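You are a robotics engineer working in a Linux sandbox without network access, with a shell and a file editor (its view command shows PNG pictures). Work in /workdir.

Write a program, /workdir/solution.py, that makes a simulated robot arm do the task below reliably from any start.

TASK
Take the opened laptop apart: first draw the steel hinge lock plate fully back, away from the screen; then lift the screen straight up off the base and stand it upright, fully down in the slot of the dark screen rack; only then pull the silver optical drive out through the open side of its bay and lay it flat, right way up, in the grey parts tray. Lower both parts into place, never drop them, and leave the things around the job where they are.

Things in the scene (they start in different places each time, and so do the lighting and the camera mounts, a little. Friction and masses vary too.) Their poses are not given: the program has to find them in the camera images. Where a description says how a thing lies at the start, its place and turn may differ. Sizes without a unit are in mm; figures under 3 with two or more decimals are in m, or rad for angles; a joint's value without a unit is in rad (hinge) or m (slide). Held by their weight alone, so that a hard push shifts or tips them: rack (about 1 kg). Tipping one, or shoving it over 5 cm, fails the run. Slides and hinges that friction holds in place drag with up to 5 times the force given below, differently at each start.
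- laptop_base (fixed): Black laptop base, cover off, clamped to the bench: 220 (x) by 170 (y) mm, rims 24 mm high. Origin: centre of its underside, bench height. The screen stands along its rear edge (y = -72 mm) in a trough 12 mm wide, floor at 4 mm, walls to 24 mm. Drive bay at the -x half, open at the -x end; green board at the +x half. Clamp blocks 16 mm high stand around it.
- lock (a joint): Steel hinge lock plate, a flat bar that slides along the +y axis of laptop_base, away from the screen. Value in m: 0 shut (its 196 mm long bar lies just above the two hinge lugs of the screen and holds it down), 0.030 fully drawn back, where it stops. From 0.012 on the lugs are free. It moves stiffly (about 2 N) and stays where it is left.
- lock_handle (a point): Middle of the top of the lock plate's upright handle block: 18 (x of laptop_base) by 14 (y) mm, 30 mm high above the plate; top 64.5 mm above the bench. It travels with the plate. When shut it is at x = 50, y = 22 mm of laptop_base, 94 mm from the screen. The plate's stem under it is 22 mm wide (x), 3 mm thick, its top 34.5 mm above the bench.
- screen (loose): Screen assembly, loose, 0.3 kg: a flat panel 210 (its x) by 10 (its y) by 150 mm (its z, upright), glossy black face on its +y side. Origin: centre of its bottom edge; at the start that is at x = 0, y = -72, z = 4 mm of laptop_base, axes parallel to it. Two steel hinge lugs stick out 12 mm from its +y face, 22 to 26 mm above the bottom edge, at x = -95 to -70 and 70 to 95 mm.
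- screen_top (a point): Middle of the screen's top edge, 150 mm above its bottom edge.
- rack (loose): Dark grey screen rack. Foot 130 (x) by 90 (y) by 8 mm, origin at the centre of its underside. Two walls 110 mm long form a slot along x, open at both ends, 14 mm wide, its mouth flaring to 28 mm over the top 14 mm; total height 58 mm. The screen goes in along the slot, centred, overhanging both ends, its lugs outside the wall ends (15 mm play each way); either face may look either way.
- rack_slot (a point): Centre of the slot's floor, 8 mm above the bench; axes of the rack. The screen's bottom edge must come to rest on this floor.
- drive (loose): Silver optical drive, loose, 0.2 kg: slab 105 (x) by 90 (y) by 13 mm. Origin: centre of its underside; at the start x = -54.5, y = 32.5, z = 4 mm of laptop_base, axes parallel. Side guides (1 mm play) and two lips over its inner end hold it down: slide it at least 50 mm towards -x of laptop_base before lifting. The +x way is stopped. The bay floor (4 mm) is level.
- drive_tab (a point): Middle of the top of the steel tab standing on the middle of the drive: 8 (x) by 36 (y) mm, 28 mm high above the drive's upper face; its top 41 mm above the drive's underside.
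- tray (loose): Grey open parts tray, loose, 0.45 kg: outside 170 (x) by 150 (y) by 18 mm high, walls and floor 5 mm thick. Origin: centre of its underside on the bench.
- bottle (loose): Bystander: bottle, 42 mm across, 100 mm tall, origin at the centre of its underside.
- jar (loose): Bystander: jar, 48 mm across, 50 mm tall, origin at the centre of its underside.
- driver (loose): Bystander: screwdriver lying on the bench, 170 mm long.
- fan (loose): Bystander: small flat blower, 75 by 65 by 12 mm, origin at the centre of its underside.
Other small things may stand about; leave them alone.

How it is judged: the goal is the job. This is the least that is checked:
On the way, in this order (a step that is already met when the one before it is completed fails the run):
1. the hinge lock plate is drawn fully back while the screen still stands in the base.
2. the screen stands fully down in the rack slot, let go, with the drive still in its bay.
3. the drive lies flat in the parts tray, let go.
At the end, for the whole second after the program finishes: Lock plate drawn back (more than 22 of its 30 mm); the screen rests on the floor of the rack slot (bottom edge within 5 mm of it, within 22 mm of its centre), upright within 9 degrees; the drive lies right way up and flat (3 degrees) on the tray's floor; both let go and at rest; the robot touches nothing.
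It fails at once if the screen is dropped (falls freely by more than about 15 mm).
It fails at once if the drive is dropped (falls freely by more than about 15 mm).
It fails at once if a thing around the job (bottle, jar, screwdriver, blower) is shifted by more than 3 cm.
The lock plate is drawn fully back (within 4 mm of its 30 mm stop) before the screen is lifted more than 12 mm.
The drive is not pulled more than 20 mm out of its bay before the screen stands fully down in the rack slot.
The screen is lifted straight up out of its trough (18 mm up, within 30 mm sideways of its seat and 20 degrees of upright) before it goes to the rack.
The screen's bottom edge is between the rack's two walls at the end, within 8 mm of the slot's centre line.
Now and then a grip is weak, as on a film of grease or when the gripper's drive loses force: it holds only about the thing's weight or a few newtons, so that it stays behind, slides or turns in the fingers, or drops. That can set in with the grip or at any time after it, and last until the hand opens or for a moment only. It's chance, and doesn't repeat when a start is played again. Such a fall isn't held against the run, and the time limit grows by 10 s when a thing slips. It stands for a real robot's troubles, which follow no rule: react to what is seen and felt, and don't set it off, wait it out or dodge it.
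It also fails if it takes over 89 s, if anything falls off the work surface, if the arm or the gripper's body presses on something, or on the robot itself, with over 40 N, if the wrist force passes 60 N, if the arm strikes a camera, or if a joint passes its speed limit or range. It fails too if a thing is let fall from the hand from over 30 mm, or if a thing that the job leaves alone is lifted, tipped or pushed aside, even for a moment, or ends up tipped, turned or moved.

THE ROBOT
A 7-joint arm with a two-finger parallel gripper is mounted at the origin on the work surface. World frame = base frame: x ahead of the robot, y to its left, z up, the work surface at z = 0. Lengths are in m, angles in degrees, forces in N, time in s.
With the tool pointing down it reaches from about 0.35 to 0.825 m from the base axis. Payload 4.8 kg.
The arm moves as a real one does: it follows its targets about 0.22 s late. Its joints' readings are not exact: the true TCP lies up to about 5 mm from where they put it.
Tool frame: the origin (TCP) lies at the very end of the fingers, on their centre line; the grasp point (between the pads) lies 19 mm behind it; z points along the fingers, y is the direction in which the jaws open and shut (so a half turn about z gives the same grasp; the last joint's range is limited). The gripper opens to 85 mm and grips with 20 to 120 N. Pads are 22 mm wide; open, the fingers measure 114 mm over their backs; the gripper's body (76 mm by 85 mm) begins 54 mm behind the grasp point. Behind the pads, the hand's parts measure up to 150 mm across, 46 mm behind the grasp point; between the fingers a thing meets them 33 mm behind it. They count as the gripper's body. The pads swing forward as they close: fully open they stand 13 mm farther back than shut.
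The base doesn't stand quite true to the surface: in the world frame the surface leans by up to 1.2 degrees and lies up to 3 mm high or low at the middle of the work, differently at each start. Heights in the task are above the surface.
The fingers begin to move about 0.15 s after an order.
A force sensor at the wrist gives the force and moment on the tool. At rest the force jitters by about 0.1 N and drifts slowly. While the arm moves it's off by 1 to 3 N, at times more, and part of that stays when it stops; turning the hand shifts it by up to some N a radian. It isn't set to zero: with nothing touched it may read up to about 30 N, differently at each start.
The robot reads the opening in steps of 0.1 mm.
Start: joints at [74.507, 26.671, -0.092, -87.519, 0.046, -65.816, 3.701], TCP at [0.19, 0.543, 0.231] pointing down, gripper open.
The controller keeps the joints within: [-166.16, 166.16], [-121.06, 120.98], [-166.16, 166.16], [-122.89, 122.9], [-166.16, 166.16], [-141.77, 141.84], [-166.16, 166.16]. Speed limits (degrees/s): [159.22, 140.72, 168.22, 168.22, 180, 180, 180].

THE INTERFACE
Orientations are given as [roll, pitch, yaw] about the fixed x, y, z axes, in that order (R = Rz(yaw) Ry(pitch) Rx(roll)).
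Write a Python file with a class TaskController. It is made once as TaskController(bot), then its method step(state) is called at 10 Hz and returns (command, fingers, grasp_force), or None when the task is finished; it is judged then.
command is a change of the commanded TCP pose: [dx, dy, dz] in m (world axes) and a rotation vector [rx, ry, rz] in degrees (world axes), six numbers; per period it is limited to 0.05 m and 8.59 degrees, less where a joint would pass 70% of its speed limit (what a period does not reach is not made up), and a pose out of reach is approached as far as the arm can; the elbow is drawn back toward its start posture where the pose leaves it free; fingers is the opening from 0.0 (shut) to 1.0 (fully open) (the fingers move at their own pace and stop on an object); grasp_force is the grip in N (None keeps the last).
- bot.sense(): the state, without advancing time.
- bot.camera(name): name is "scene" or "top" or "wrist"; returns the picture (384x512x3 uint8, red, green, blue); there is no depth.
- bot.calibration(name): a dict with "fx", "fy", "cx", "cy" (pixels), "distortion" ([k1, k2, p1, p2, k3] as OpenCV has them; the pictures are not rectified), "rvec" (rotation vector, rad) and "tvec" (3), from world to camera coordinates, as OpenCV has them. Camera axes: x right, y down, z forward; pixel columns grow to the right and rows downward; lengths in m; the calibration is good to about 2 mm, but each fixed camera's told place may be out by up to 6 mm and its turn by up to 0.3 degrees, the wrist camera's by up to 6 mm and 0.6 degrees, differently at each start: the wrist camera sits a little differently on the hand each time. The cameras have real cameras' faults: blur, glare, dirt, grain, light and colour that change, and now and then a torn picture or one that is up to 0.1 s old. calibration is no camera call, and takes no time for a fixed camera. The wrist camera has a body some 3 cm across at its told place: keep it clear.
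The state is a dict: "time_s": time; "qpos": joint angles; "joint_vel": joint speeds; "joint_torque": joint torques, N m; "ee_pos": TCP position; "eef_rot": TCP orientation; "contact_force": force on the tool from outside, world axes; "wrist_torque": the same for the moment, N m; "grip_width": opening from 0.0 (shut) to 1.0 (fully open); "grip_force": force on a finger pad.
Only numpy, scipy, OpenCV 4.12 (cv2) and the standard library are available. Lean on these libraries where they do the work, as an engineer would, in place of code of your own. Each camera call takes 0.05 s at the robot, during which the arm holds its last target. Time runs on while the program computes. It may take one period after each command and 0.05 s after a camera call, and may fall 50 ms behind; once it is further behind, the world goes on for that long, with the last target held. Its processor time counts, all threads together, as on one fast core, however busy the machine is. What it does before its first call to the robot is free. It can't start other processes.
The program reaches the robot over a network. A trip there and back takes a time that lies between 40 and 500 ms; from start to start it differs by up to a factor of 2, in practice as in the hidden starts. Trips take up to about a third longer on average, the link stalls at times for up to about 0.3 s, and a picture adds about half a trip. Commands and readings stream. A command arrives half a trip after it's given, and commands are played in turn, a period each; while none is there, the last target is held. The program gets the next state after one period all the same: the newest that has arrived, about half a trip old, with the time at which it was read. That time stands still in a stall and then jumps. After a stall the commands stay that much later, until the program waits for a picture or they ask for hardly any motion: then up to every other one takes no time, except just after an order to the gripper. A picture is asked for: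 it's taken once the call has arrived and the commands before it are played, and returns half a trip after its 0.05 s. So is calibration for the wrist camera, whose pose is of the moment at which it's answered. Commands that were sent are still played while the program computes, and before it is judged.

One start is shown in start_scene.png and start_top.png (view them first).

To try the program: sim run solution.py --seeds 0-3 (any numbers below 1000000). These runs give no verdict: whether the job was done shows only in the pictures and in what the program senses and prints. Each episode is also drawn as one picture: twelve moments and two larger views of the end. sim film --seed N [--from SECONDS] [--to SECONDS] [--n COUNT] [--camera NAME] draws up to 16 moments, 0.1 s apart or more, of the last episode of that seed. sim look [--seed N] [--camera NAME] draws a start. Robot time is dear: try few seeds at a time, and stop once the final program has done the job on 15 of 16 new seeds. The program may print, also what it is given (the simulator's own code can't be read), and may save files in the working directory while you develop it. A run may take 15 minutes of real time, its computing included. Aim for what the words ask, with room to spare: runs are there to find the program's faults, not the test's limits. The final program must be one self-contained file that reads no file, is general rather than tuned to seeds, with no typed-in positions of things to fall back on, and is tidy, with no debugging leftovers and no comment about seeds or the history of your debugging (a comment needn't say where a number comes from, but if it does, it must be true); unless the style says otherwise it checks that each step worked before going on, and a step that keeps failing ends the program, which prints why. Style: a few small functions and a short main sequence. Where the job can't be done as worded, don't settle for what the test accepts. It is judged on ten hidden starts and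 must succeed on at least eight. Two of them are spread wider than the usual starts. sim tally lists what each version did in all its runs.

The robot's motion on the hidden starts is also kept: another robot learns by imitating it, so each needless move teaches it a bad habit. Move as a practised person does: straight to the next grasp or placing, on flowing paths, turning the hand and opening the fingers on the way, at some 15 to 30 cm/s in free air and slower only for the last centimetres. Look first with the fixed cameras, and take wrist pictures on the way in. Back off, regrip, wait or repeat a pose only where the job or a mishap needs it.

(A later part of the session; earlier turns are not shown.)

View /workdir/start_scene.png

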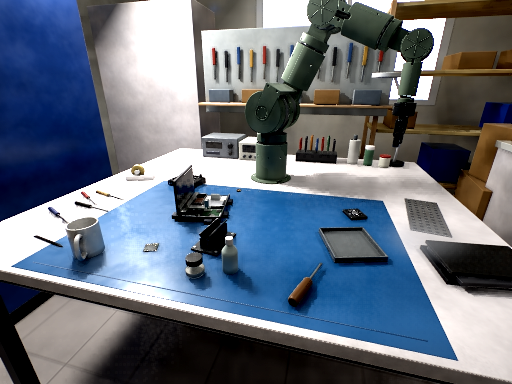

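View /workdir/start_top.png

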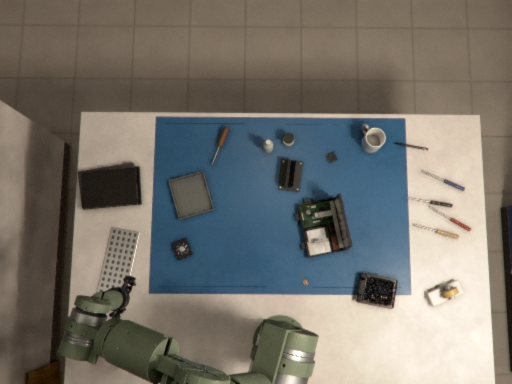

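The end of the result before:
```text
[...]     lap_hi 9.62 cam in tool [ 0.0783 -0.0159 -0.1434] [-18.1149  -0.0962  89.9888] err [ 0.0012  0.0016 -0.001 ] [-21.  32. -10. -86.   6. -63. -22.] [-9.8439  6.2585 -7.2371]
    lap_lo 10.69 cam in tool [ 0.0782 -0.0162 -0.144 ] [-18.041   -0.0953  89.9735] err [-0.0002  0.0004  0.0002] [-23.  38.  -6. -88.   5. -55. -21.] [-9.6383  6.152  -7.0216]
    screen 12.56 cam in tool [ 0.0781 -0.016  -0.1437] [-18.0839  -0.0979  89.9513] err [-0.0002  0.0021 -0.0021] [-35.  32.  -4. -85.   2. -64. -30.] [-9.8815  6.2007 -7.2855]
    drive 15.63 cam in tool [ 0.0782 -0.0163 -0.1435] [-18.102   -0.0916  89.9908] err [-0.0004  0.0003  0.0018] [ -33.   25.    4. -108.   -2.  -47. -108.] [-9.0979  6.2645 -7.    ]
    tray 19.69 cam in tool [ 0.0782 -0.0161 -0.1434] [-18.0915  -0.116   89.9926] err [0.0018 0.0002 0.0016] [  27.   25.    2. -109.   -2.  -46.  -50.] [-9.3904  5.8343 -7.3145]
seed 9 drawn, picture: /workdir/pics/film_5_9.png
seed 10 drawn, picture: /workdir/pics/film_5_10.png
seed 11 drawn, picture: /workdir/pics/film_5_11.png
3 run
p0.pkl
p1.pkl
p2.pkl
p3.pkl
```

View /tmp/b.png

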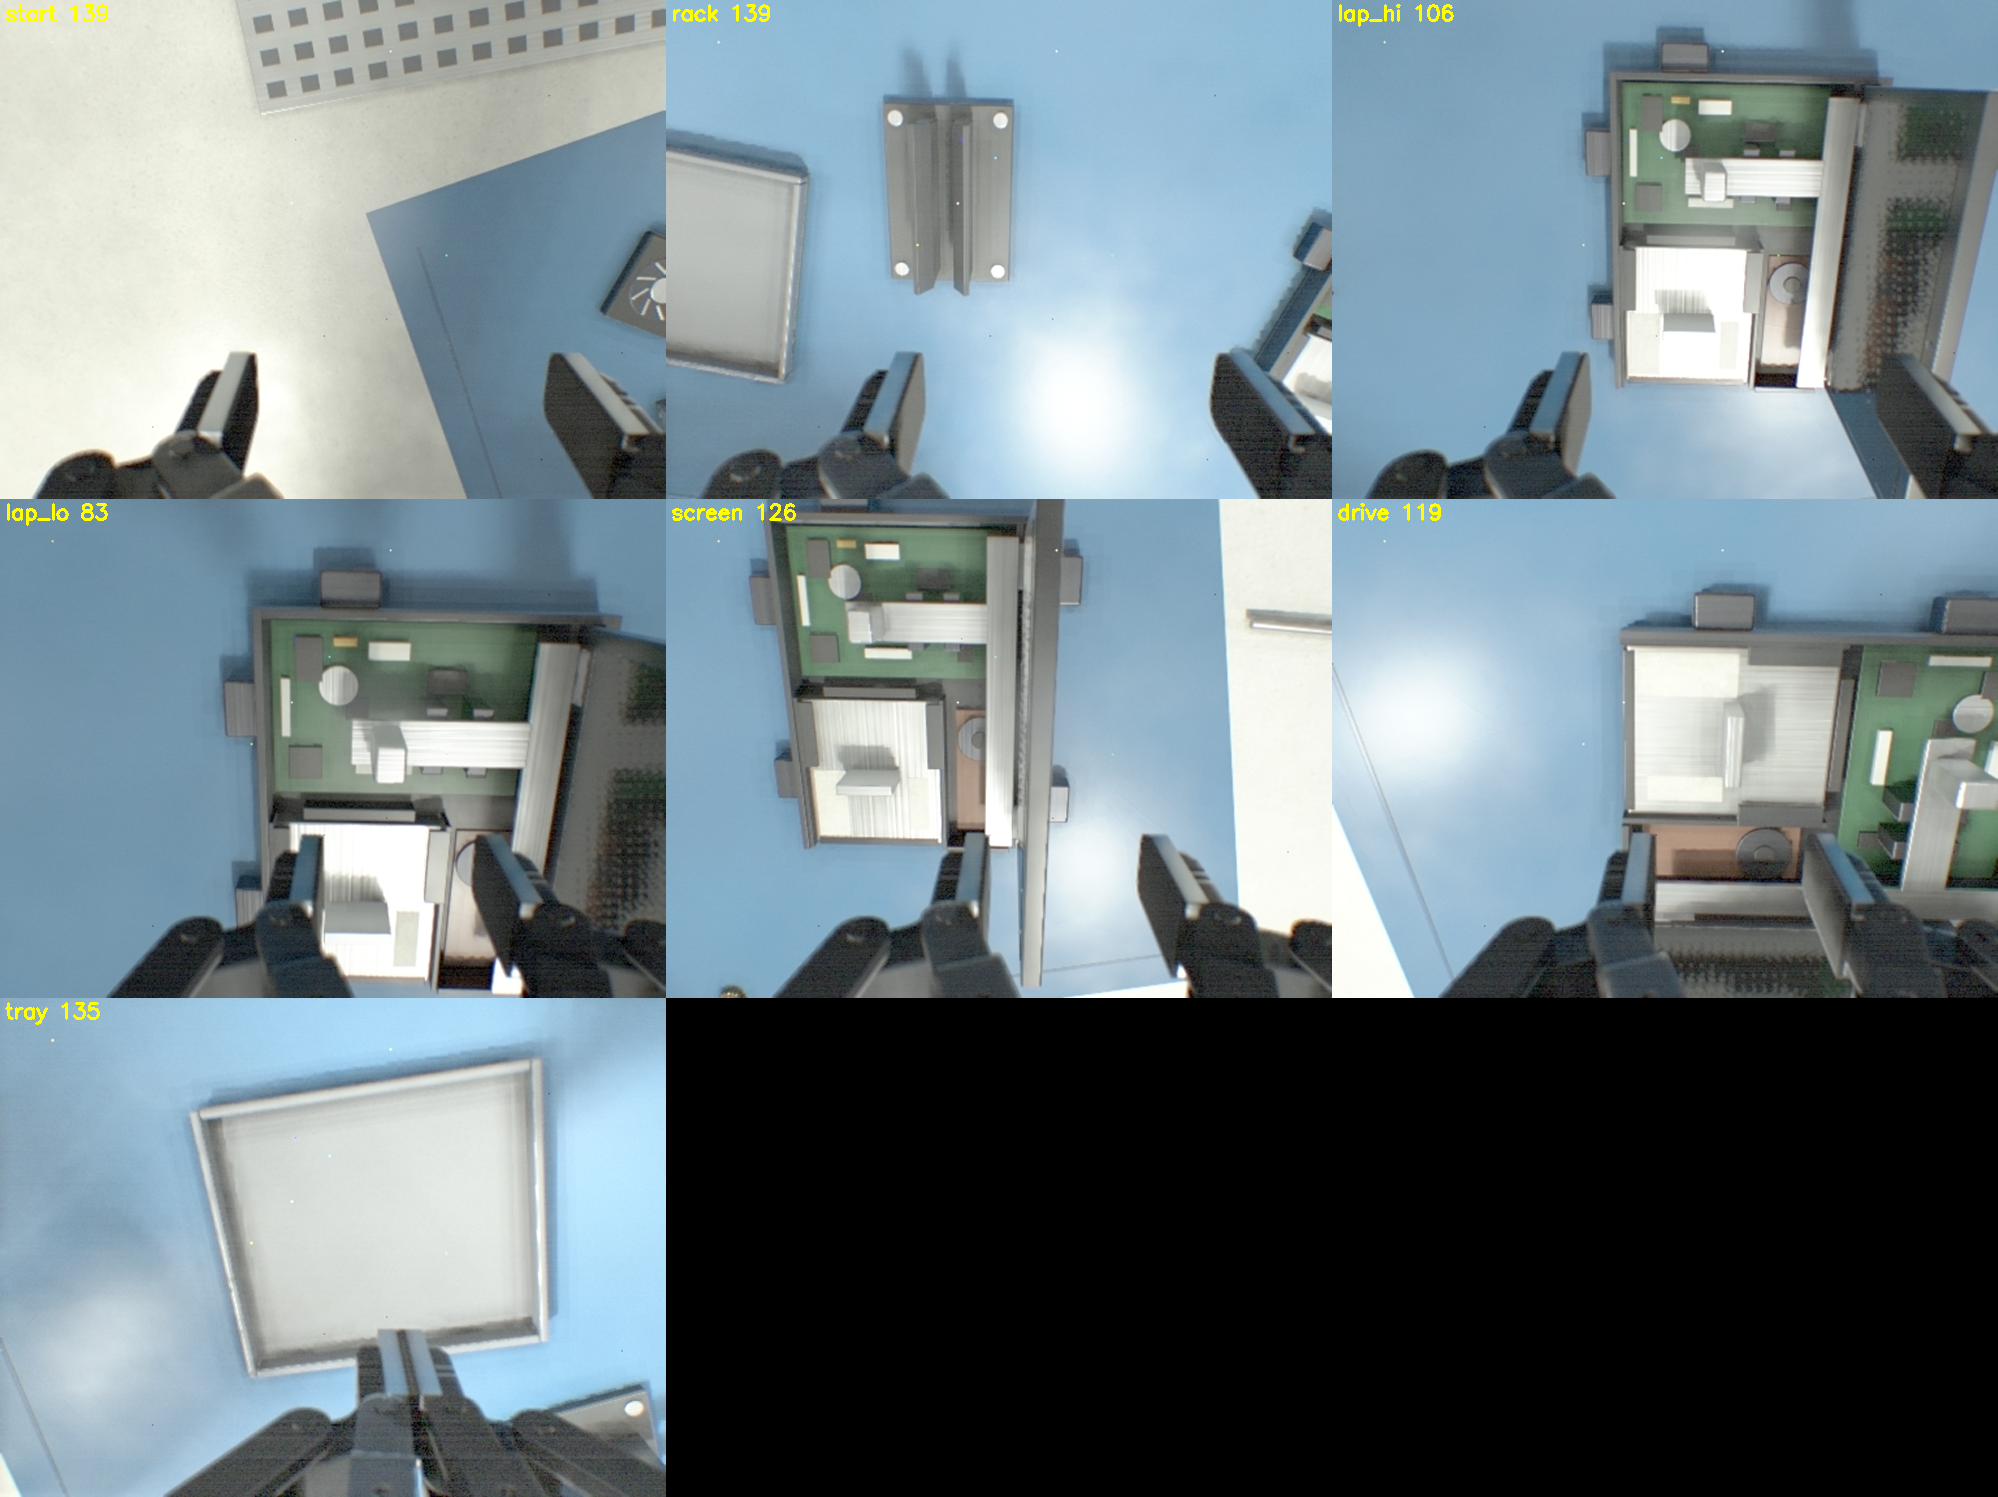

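```bash
cd /workdir; cat > dev/fit0.py <<'E'
import cv2,numpy as np,pickle,itertools,time
from scipy.spatial.transform import Rotation
from scipy.ndimage import gaussian_filter1d
np.set_printoptions(precision=2,suppress=True,linewidth=170)
def pose(xyz=(0,0,0),rpy=(0,0,0)):
    T=np.eye(4);T[:3,:3]=Rotation.from_euler('xyz',rpy,degrees=True).as_matrix();T[:3,3]=xyz;return T
def apply(T,p): return p@T[:3,:3].T+T[:3,3]
def extr(c):
    T=np.eye(4);T[:3,:3]=cv2.Rodrigues(np.array(c['rvec']))[0];T[:3,3]=np.ravel(c['tvec'])*1000;return T
class View:
    def __init__(s,im,cal,w2c):
        s.K=np.array([[cal['fx'],0,cal['cx']],[0,cal['fy'],cal['cy']],[0,0,1]]);s.d=np.array(cal['distortion']);s.w2c=w2c;s.im=im
        f=cv2.GaussianBlur(im.astype('f4'),(0,0),.8)
        s.level=cv2.blur(f.mean(2),(41,41))+8
        s.ch={'grey':f.mean(2),'blue':f[...,2]-f[...,0]}
    def project(s,T,p):
        return cv2.projectPoints(apply(s.w2c@T,p),np.zeros(3),np.zeros(3),s.K,s.d)[0][:,0]
def outline(view,T,box):
    c=np.array(list(itertools.product(box[0:2],box[2:4],box[4:6])),float)
    h=c[cv2.convexHull(view.project(T,c).astype('f4'),returnPoints=False)[:,0]]
    P,D=[],[]
    for a,b in zip(h,np.roll(h,-1,0)):
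        L=np.linalg.norm(b-a);n=int(np.ceil(np.linalg.norm(np.diff(view.project(T,np.array([a,b])),axis=0))/6))
        P+= [a+(b-a)*(i+.5)/n for i in range(n)];D+=[(b-a)/L]*n
    return np.array(P),np.array(D)
W=60
def fit(view,model,T,reach,n=7,levels=(1,.4,.16,.06,.025)):
    reach=np.array(reach,float)
    grid=np.array(list(itertools.product(*[np.linspace(-r,r,n) if r else [0] for r in reach])),'f4')
    O=[outline(view,T,b) for b,_,_ in model]
    P=np.vstack([o[0] for o in O]);D=np.vstack([o[1] for o in O]);part=np.concatenate([[i]*len(o[0]) for i,o in enumerate(O)])
    uv=view.project(T,P);k=(uv>4).all(1)&(uv<[507,379]).all(1);P,D,part=P[k],D[k],part[k]
    for sh in levels:
        uv=view.project(T,P);t=view.project(T,P+D)-uv;t/=np.linalg.norm(t,axis=1)[:,None];nr=t[:,::-1]*[-1,1]
        J=np.array([((view.project(T@pose(e[:3],e[3:]),P)-uv)*nr).sum(1) for e in np.eye(6)],'f4')
        m=(uv[:,None]+nr[:,None]*np.arange(-W,W+.1,.25)[:,None]).astype('f4')
        prof=np.zeros(m.shape[:2],'f4')
        for i,(b,c,sg) in enumerate(model):
            k=part==i
            if k.any():
                g=np.gradient(cv2.remap(view.ch[c],m[k],None,cv2.INTER_LINEAR,borderMode=cv2.BORDER_REPLICATE),.25,axis=1)/cv2.remap(view.level,m[k],None,cv2.INTER_LINEAR,borderMode=cv2.BORDER_REPLICATE)
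                g=np.maximum(g*sg,0) if sg else abs(g)
                prof[k]=g/(g+.1)
        step=np.linalg.norm(np.abs(J).mean(1)*reach)*sh*2/(n-1)
        prof=gaussian_filter1d(prof,max(.3*step,.4)*4,axis=1)
        idx=np.clip((grid*sh)@J*4+4*W+.5,0,8*W).astype(int)
        v=prof[np.arange(len(P)),idx];sc=v.mean(1);b=sc.argmax()
        T=T@pose(grid[b,:3]*sh,grid[b,3:]*sh)
    return T,sc[b]
def draw(view,items,z=2):
    im=view.im;g=(255*(im/max(np.percentile(im,99.5),1)).clip(0,1)**.6).astype('u1')[...,::-1]
    g=cv2.resize(g,None,fx=z,fy=z,interpolation=cv2.INTER_CUBIC)
    for model,T in items:
        for b,_,_ in model:
            for p in view.project(T,outline(view,T,b)[0]):
                if abs(p).max()<2000: cv2.circle(g,tuple(((p+.5)*z-.5).round().astype(int).tolist()),1,(0,0,255),-1)
    return g
PADS=[((-11,11,42.5,49.5,-50,-13),'grey',-1),((-11,11,-49.5,-42.5,-50,-13),'grey',-1)]
BASE=[((-110,110,-85,85,0,24),'blue',-1),((-107,-2,-12.5,77.5,17,17.01),'grey',1),((39,61,-50,35,31.5,34.5),'grey',1),((-98,98,-64,-48,31.5,34.5),'grey',1)]
RACK=[((-65,65,-45,45,0,8),'blue',-1)]
TRAY=[((-85,85,-75,75,0,18),'blue',-1)]
def tool(st): return pose(st['ee_pos']*1000,st['eef_rot'])
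def desc(T): return np.r_[T[:3,3],Rotation.from_matrix(T[:3,:3]).as_euler('xyz',degrees=True)]
if __name__=='__main__':
  for k in range(4):
    r,log=pickle.load(open(f'dev/data/p{k}.pkl','rb'));L={l[0]:l[1:] for l in log}
    r={n:pose([v[1]*1e3,v[2]*1e3,0],[0,0,np.degrees(v[3])]) for n,v in r.items()}
    im,st,c=L['start'];t2c=extr(c)@tool(st);v=View(im,c,t2c)
    F,q=fit(v,PADS,np.eye(4),[8,8,8,0,0,0],n=11);print('fingers',desc(F),q);t2c=t2c@F
    out=[draw(v,[(PADS,F)])]
    vt=View(L['top'][0],L['top'][2],extr(L['top'][2]))
    for n,m in (('laptop',BASE),('rack',RACK),('tray',TRAY)):
        r[n],q=fit(vt,m,r[n],[8,8,0,0,0,6]);print('top',n,desc(r[n]),q)
    for tag,n,m in (('rack','rack',RACK),('lap_hi','laptop',BASE),('lap_lo','laptop',BASE),('screen','laptop',BASE),('drive','laptop',BASE),('tray','tray',TRAY)):
        im,st,c=L[tag];v=View(im,c,t2c@np.linalg.inv(tool(st)));t=time.time()
        T,q=fit(v,m,r[n],[20,20,12,0,0,4],n=9);print(tag,desc(T),q,time.time()-t)
        if tag!='screen':out.append(draw(v,[(m,T)]))
    cv2.imwrite(f'/tmp/f{k}.png',np.vstack([np.hstack(out[i:i+2]) for i in (0,2,4)]))
E
python3 dev/fit0.py
```

View /tmp/f1.png

```text
fingers [-3.42 -3.72 -2.34  0.    0.    0.  ] 0.3125045
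top laptop [ 568.35 -112.1     0.      0.      0.      2.25] 0.53840345
top rack [626.82 141.32   0.     0.     0.    -0.67] 0.628741
top tray [474.26 382.74   0.     0.     0.     5.65] 0.56853884
rack [629.05 135.21  -5.08   0.     0.    -0.76] 0.4792608 0.02851128578186035
lap_hi [ 571.85 -120.1    -4.14    0.      0.      3.49] 0.46341705 0.1425948143005371
lap_lo [ 572.13 -122.14   -4.86    0.      0.      3.64] 0.378651 0.10454177856445312
screen [ 571.57 -118.8    -3.3     0.      0.      3.06] 0.41017827 0.10777425765991211
drive [ 575.1  -123.98   -6.36    0.      0.      4.39] 0.29683042 0.12583327293395996
tray [476.57 369.7   -0.84   0.     0.     6.87] 0.47789186 0.04645419120788574
fingers [-6.84  1.8  -1.24  0.    0.    0.  ] 0.34162366
top laptop [ 461.41 -323.32    0.      0.      0.    -11.43] 0.4180734
top rack [528.11  27.77   0.     0.     0.     8.09] 0.5103097
top tray [444.29 206.8    0.     0.     0.    -2.19] 0.50393283
rack [535.65  31.26  -7.38   0.     0.     8.81] 0.48838806 0.025068283081054688
lap_hi [ 469.62 -320.61   -5.94    0.      0.    -10.77] 0.40975764 0.10012125968933105
lap_lo [ 469.7  -320.17   -4.83    0.      0.    -11.1 ] 0.3930243 0.10583734512329102
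screen [ 470.08 -318.16   -9.48    0.      0.    -10.43] 0.40960562 0.10999894142150879
drive [ 473.8  -322.     -7.91    0.      0.    -11.43] 0.34359425 0.11400103569030762
tray [451.83 212.84  -6.48   0.     0.    -1.73] 0.46331787 0.05481576919555664
fingers [-4.45 -3.43  0.7   0.    0.    0.  ] 0.3109385
top laptop [ 566.36 -188.23    0.      0.      0.    -26.22] 0.5997104
top rack [563.1   31.95   0.     0.     0.    11.49] 0.64290345
top tray [529.57 281.63   0.     0.     0.    36.85] 0.61756843
rack [560.77  35.33  -2.94   0.     0.    12.9 ] 0.4557358 0.02919626235961914
lap_hi [ 568.22 -183.78   -5.22    0.      0.    -24.82] 0.4540409 0.10852909088134766
lap_lo [ 567.53 -184.09   -4.12    0.      0.    -24.85] 0.38322577 0.11049938201904297
screen [ 567.93 -181.57   -3.95    0.      0.    -25.14] 0.44206148 0.10862445831298828
drive [ 567.38 -188.4    -7.84    0.      0.    -24.86] 0.36868748 0.12482476234436035
tray [524.57 282.02   2.67   0.     0.    38.28] 0.4763856 0.049051761627197266
fingers [-5.9   1.32  2.18  0.    0.    0.  ] 0.30195627
top laptop [ 524.71 -193.68    0.      0.      0.     11.33] 0.5545897
top rack [598.1  367.3    0.     0.     0.     7.69] 0.5956562
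top tray [641.05 150.57   0.     0.     0.   -53.63] 0.60270727
rack [591.44 369.33  -1.52   0.     0.     8.79] 0.43958265 0.025133848190307617
lap_hi [ 522.77 -193.59    2.58    0.      0.     12.71] 0.39991173 0.10021257400512695
lap_lo [ 521.98 -193.49    2.4     0.      0.     12.67] 0.2891445 0.1018209457397461
screen [ 522.48 -190.05    1.56    0.      0.     12.73] 0.34652373 0.10776376724243164
drive [ 519.1  -187.26    3.07    0.      0.     12.71] 0.29896313 0.11834549903869629
tray [631.86 157.68   1.51   0.     0.   -53.02] 0.4378413 0.04445052146911621
```

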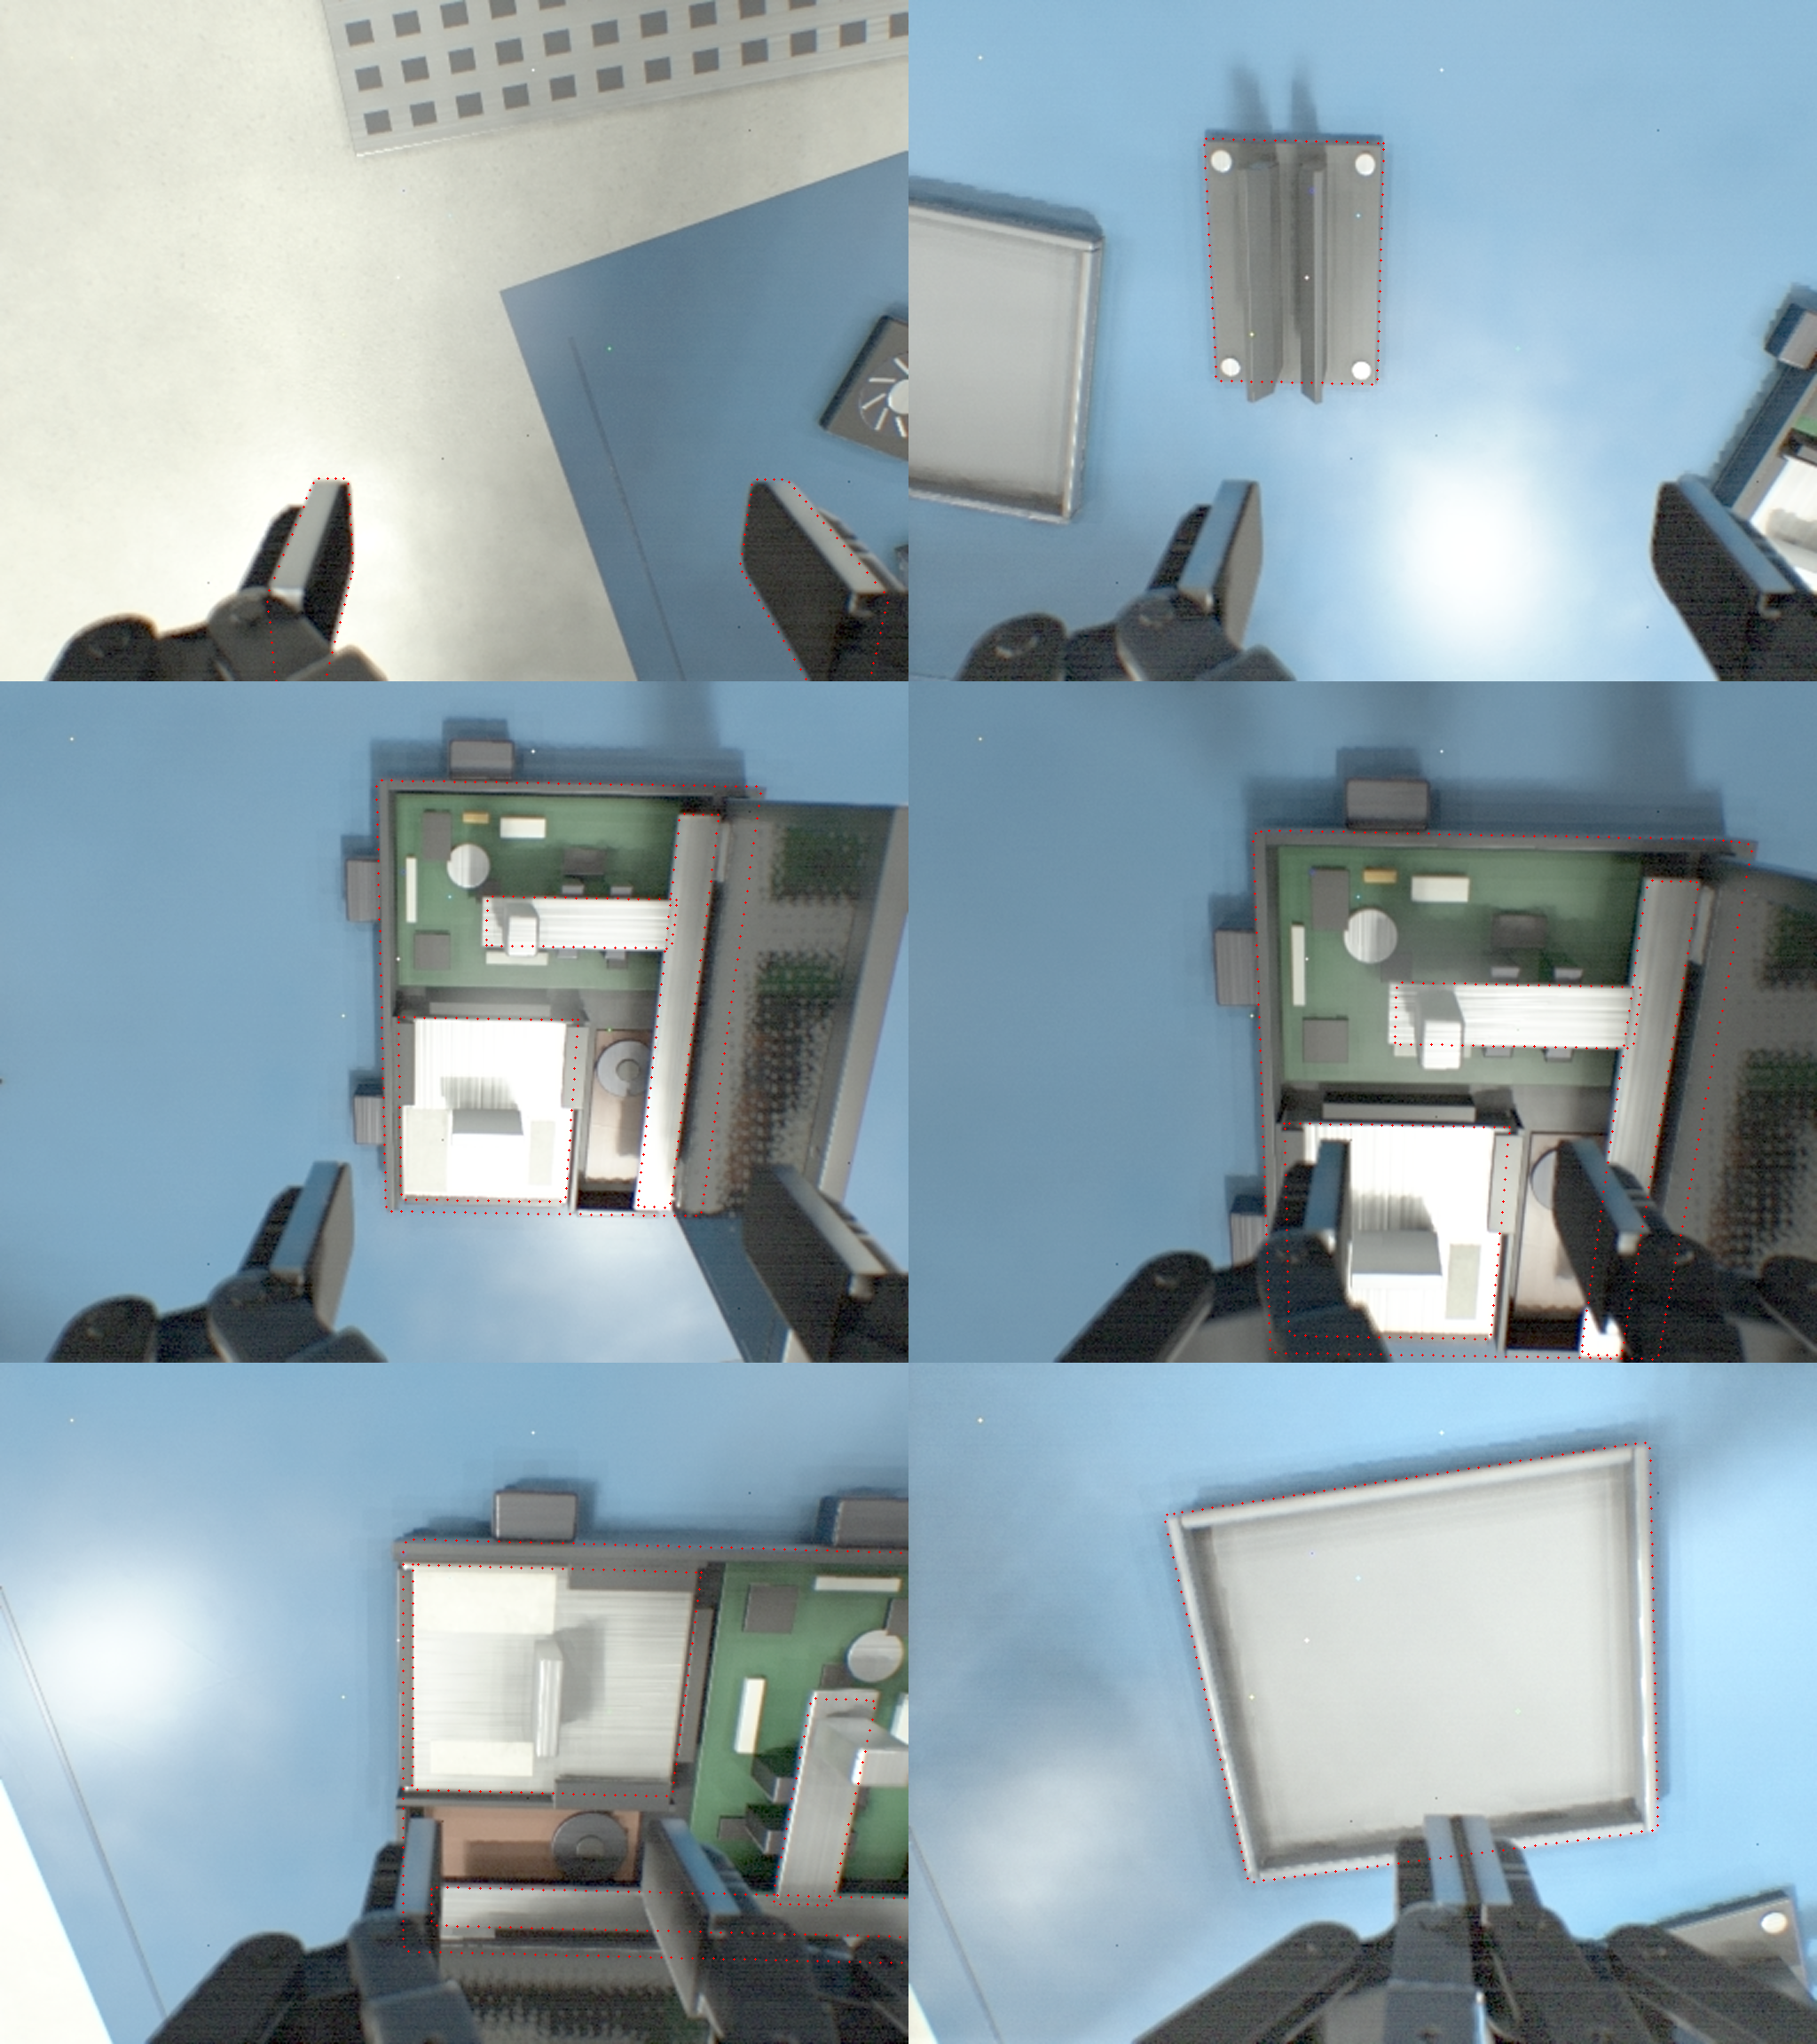

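```bash
cd /workdir; cat > dev/geo.py <<'E'
from fit0 import *
rows=[];rect=[]
for k in range(4):
    r,log=pickle.load(open(f'dev/data/p{k}.pkl','rb'));L={l[0]:l[1:] for l in log}
    r={n:pose([v[1]*1e3,v[2]*1e3,0],[0,0,np.degrees(v[3])]) for n,v in r.items()}
    im,st,c=L['start'];t2c=extr(c)@tool(st);v=View(im,c,t2c);print(c['fx'],c['cx'],c['cy'],c['distortion'],L['top'][2])
    F,q=fit(v,PADS,np.eye(4),[8,8,8,0,0,0],n=11);t2c=t2c@F
    g=draw(v,[(PADS,F)],z=6)
    rows.append(np.vstack([g[255*6:,120*6:205*6],g[255*6:,400*6:485*6]]))
    for tag,n,m,zs in (('lap_hi','laptop',BASE,[34.5]),('rack','rack',RACK,[8])):
        im,st,c=L[tag];v=View(im,c,t2c@np.linalg.inv(tool(st)))
        T,q=fit(v,m,r[n],[20,20,12,0,0,4],n=9)
        X,Y=np.meshgrid(np.arange(-120,120,.25),np.arange(-100,100,.25))
        uv=v.project(T,np.c_[X.ravel(),Y.ravel(),0*X.ravel()+zs[0]]).reshape(X.shape+(2,)).astype('f4')
        g=cv2.remap((255*(im/np.percentile(im,99.5)).clip(0,1)**.6).astype('u1')[...,::-1].copy(),uv,None,cv2.INTER_CUBIC)
        for x in range(-120,120,10):
            for y in range(-100,100,10): cv2.circle(g,((x+120)*4,(y+100)*4),2 if x and y else 3,(0,0,255),-1)
        if k in(0,2):rect.append(g)
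cv2.imwrite('/tmp/a.png',np.hstack(rows));cv2.imwrite('/tmp/b.png',np.vstack([np.hstack(rect[:2]),np.hstack(rect[2:])]))
E
python3 dev/geo.py
```

View /tmp/a.png

View /tmp/b.png

```text
391.30133333333333 261.148 188.908 [0. 0. 0. 0. 0.] {'fx': 484.05333333333334, 'fy': 484.05333333333334, 'cx': 268.94, 'cy': 202.91333333333333, 'distortion': array([-0.,  0.,  0.,  0.,  0.]), 'rvec': array([ 2.13, -2.17,  0.14]), 'tvec': array([0.08, 0.57, 1.94])}
391.30133333333333 261.148 188.908 [0. 0. 0. 0. 0.] {'fx': 484.05333333333334, 'fy': 484.05333333333334, 'cx': 268.94, 'cy': 202.91333333333333, 'distortion': array([-0.,  0.,  0.,  0.,  0.]), 'rvec': array([ 2.13, -2.15,  0.16]), 'tvec': array([0.07, 0.56, 1.94])}
391.30133333333333 261.148 188.908 [0. 0. 0. 0. 0.] {'fx': 484.05333333333334, 'fy': 484.05333333333334, 'cx': 268.94, 'cy': 202.91333333333333, 'distortion': array([-0.,  0.,  0.,  0.,  0.]), 'rvec': array([ 2.19, -2.14,  0.12]), 'tvec': array([0.03, 0.55, 1.96])}
391.30133333333333 261.148 188.908 [0. 0. 0. 0. 0.] {'fx': 484.05333333333334, 'fy': 484.05333333333334, 'cx': 268.94, 'cy': 202.91333333333333, 'distortion': array([-0.,  0.,  0.,  0.,  0.]), 'rvec': array([ 2.12, -2.18,  0.16]), 'tvec': array([0.07, 0.58, 1.94])}
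```

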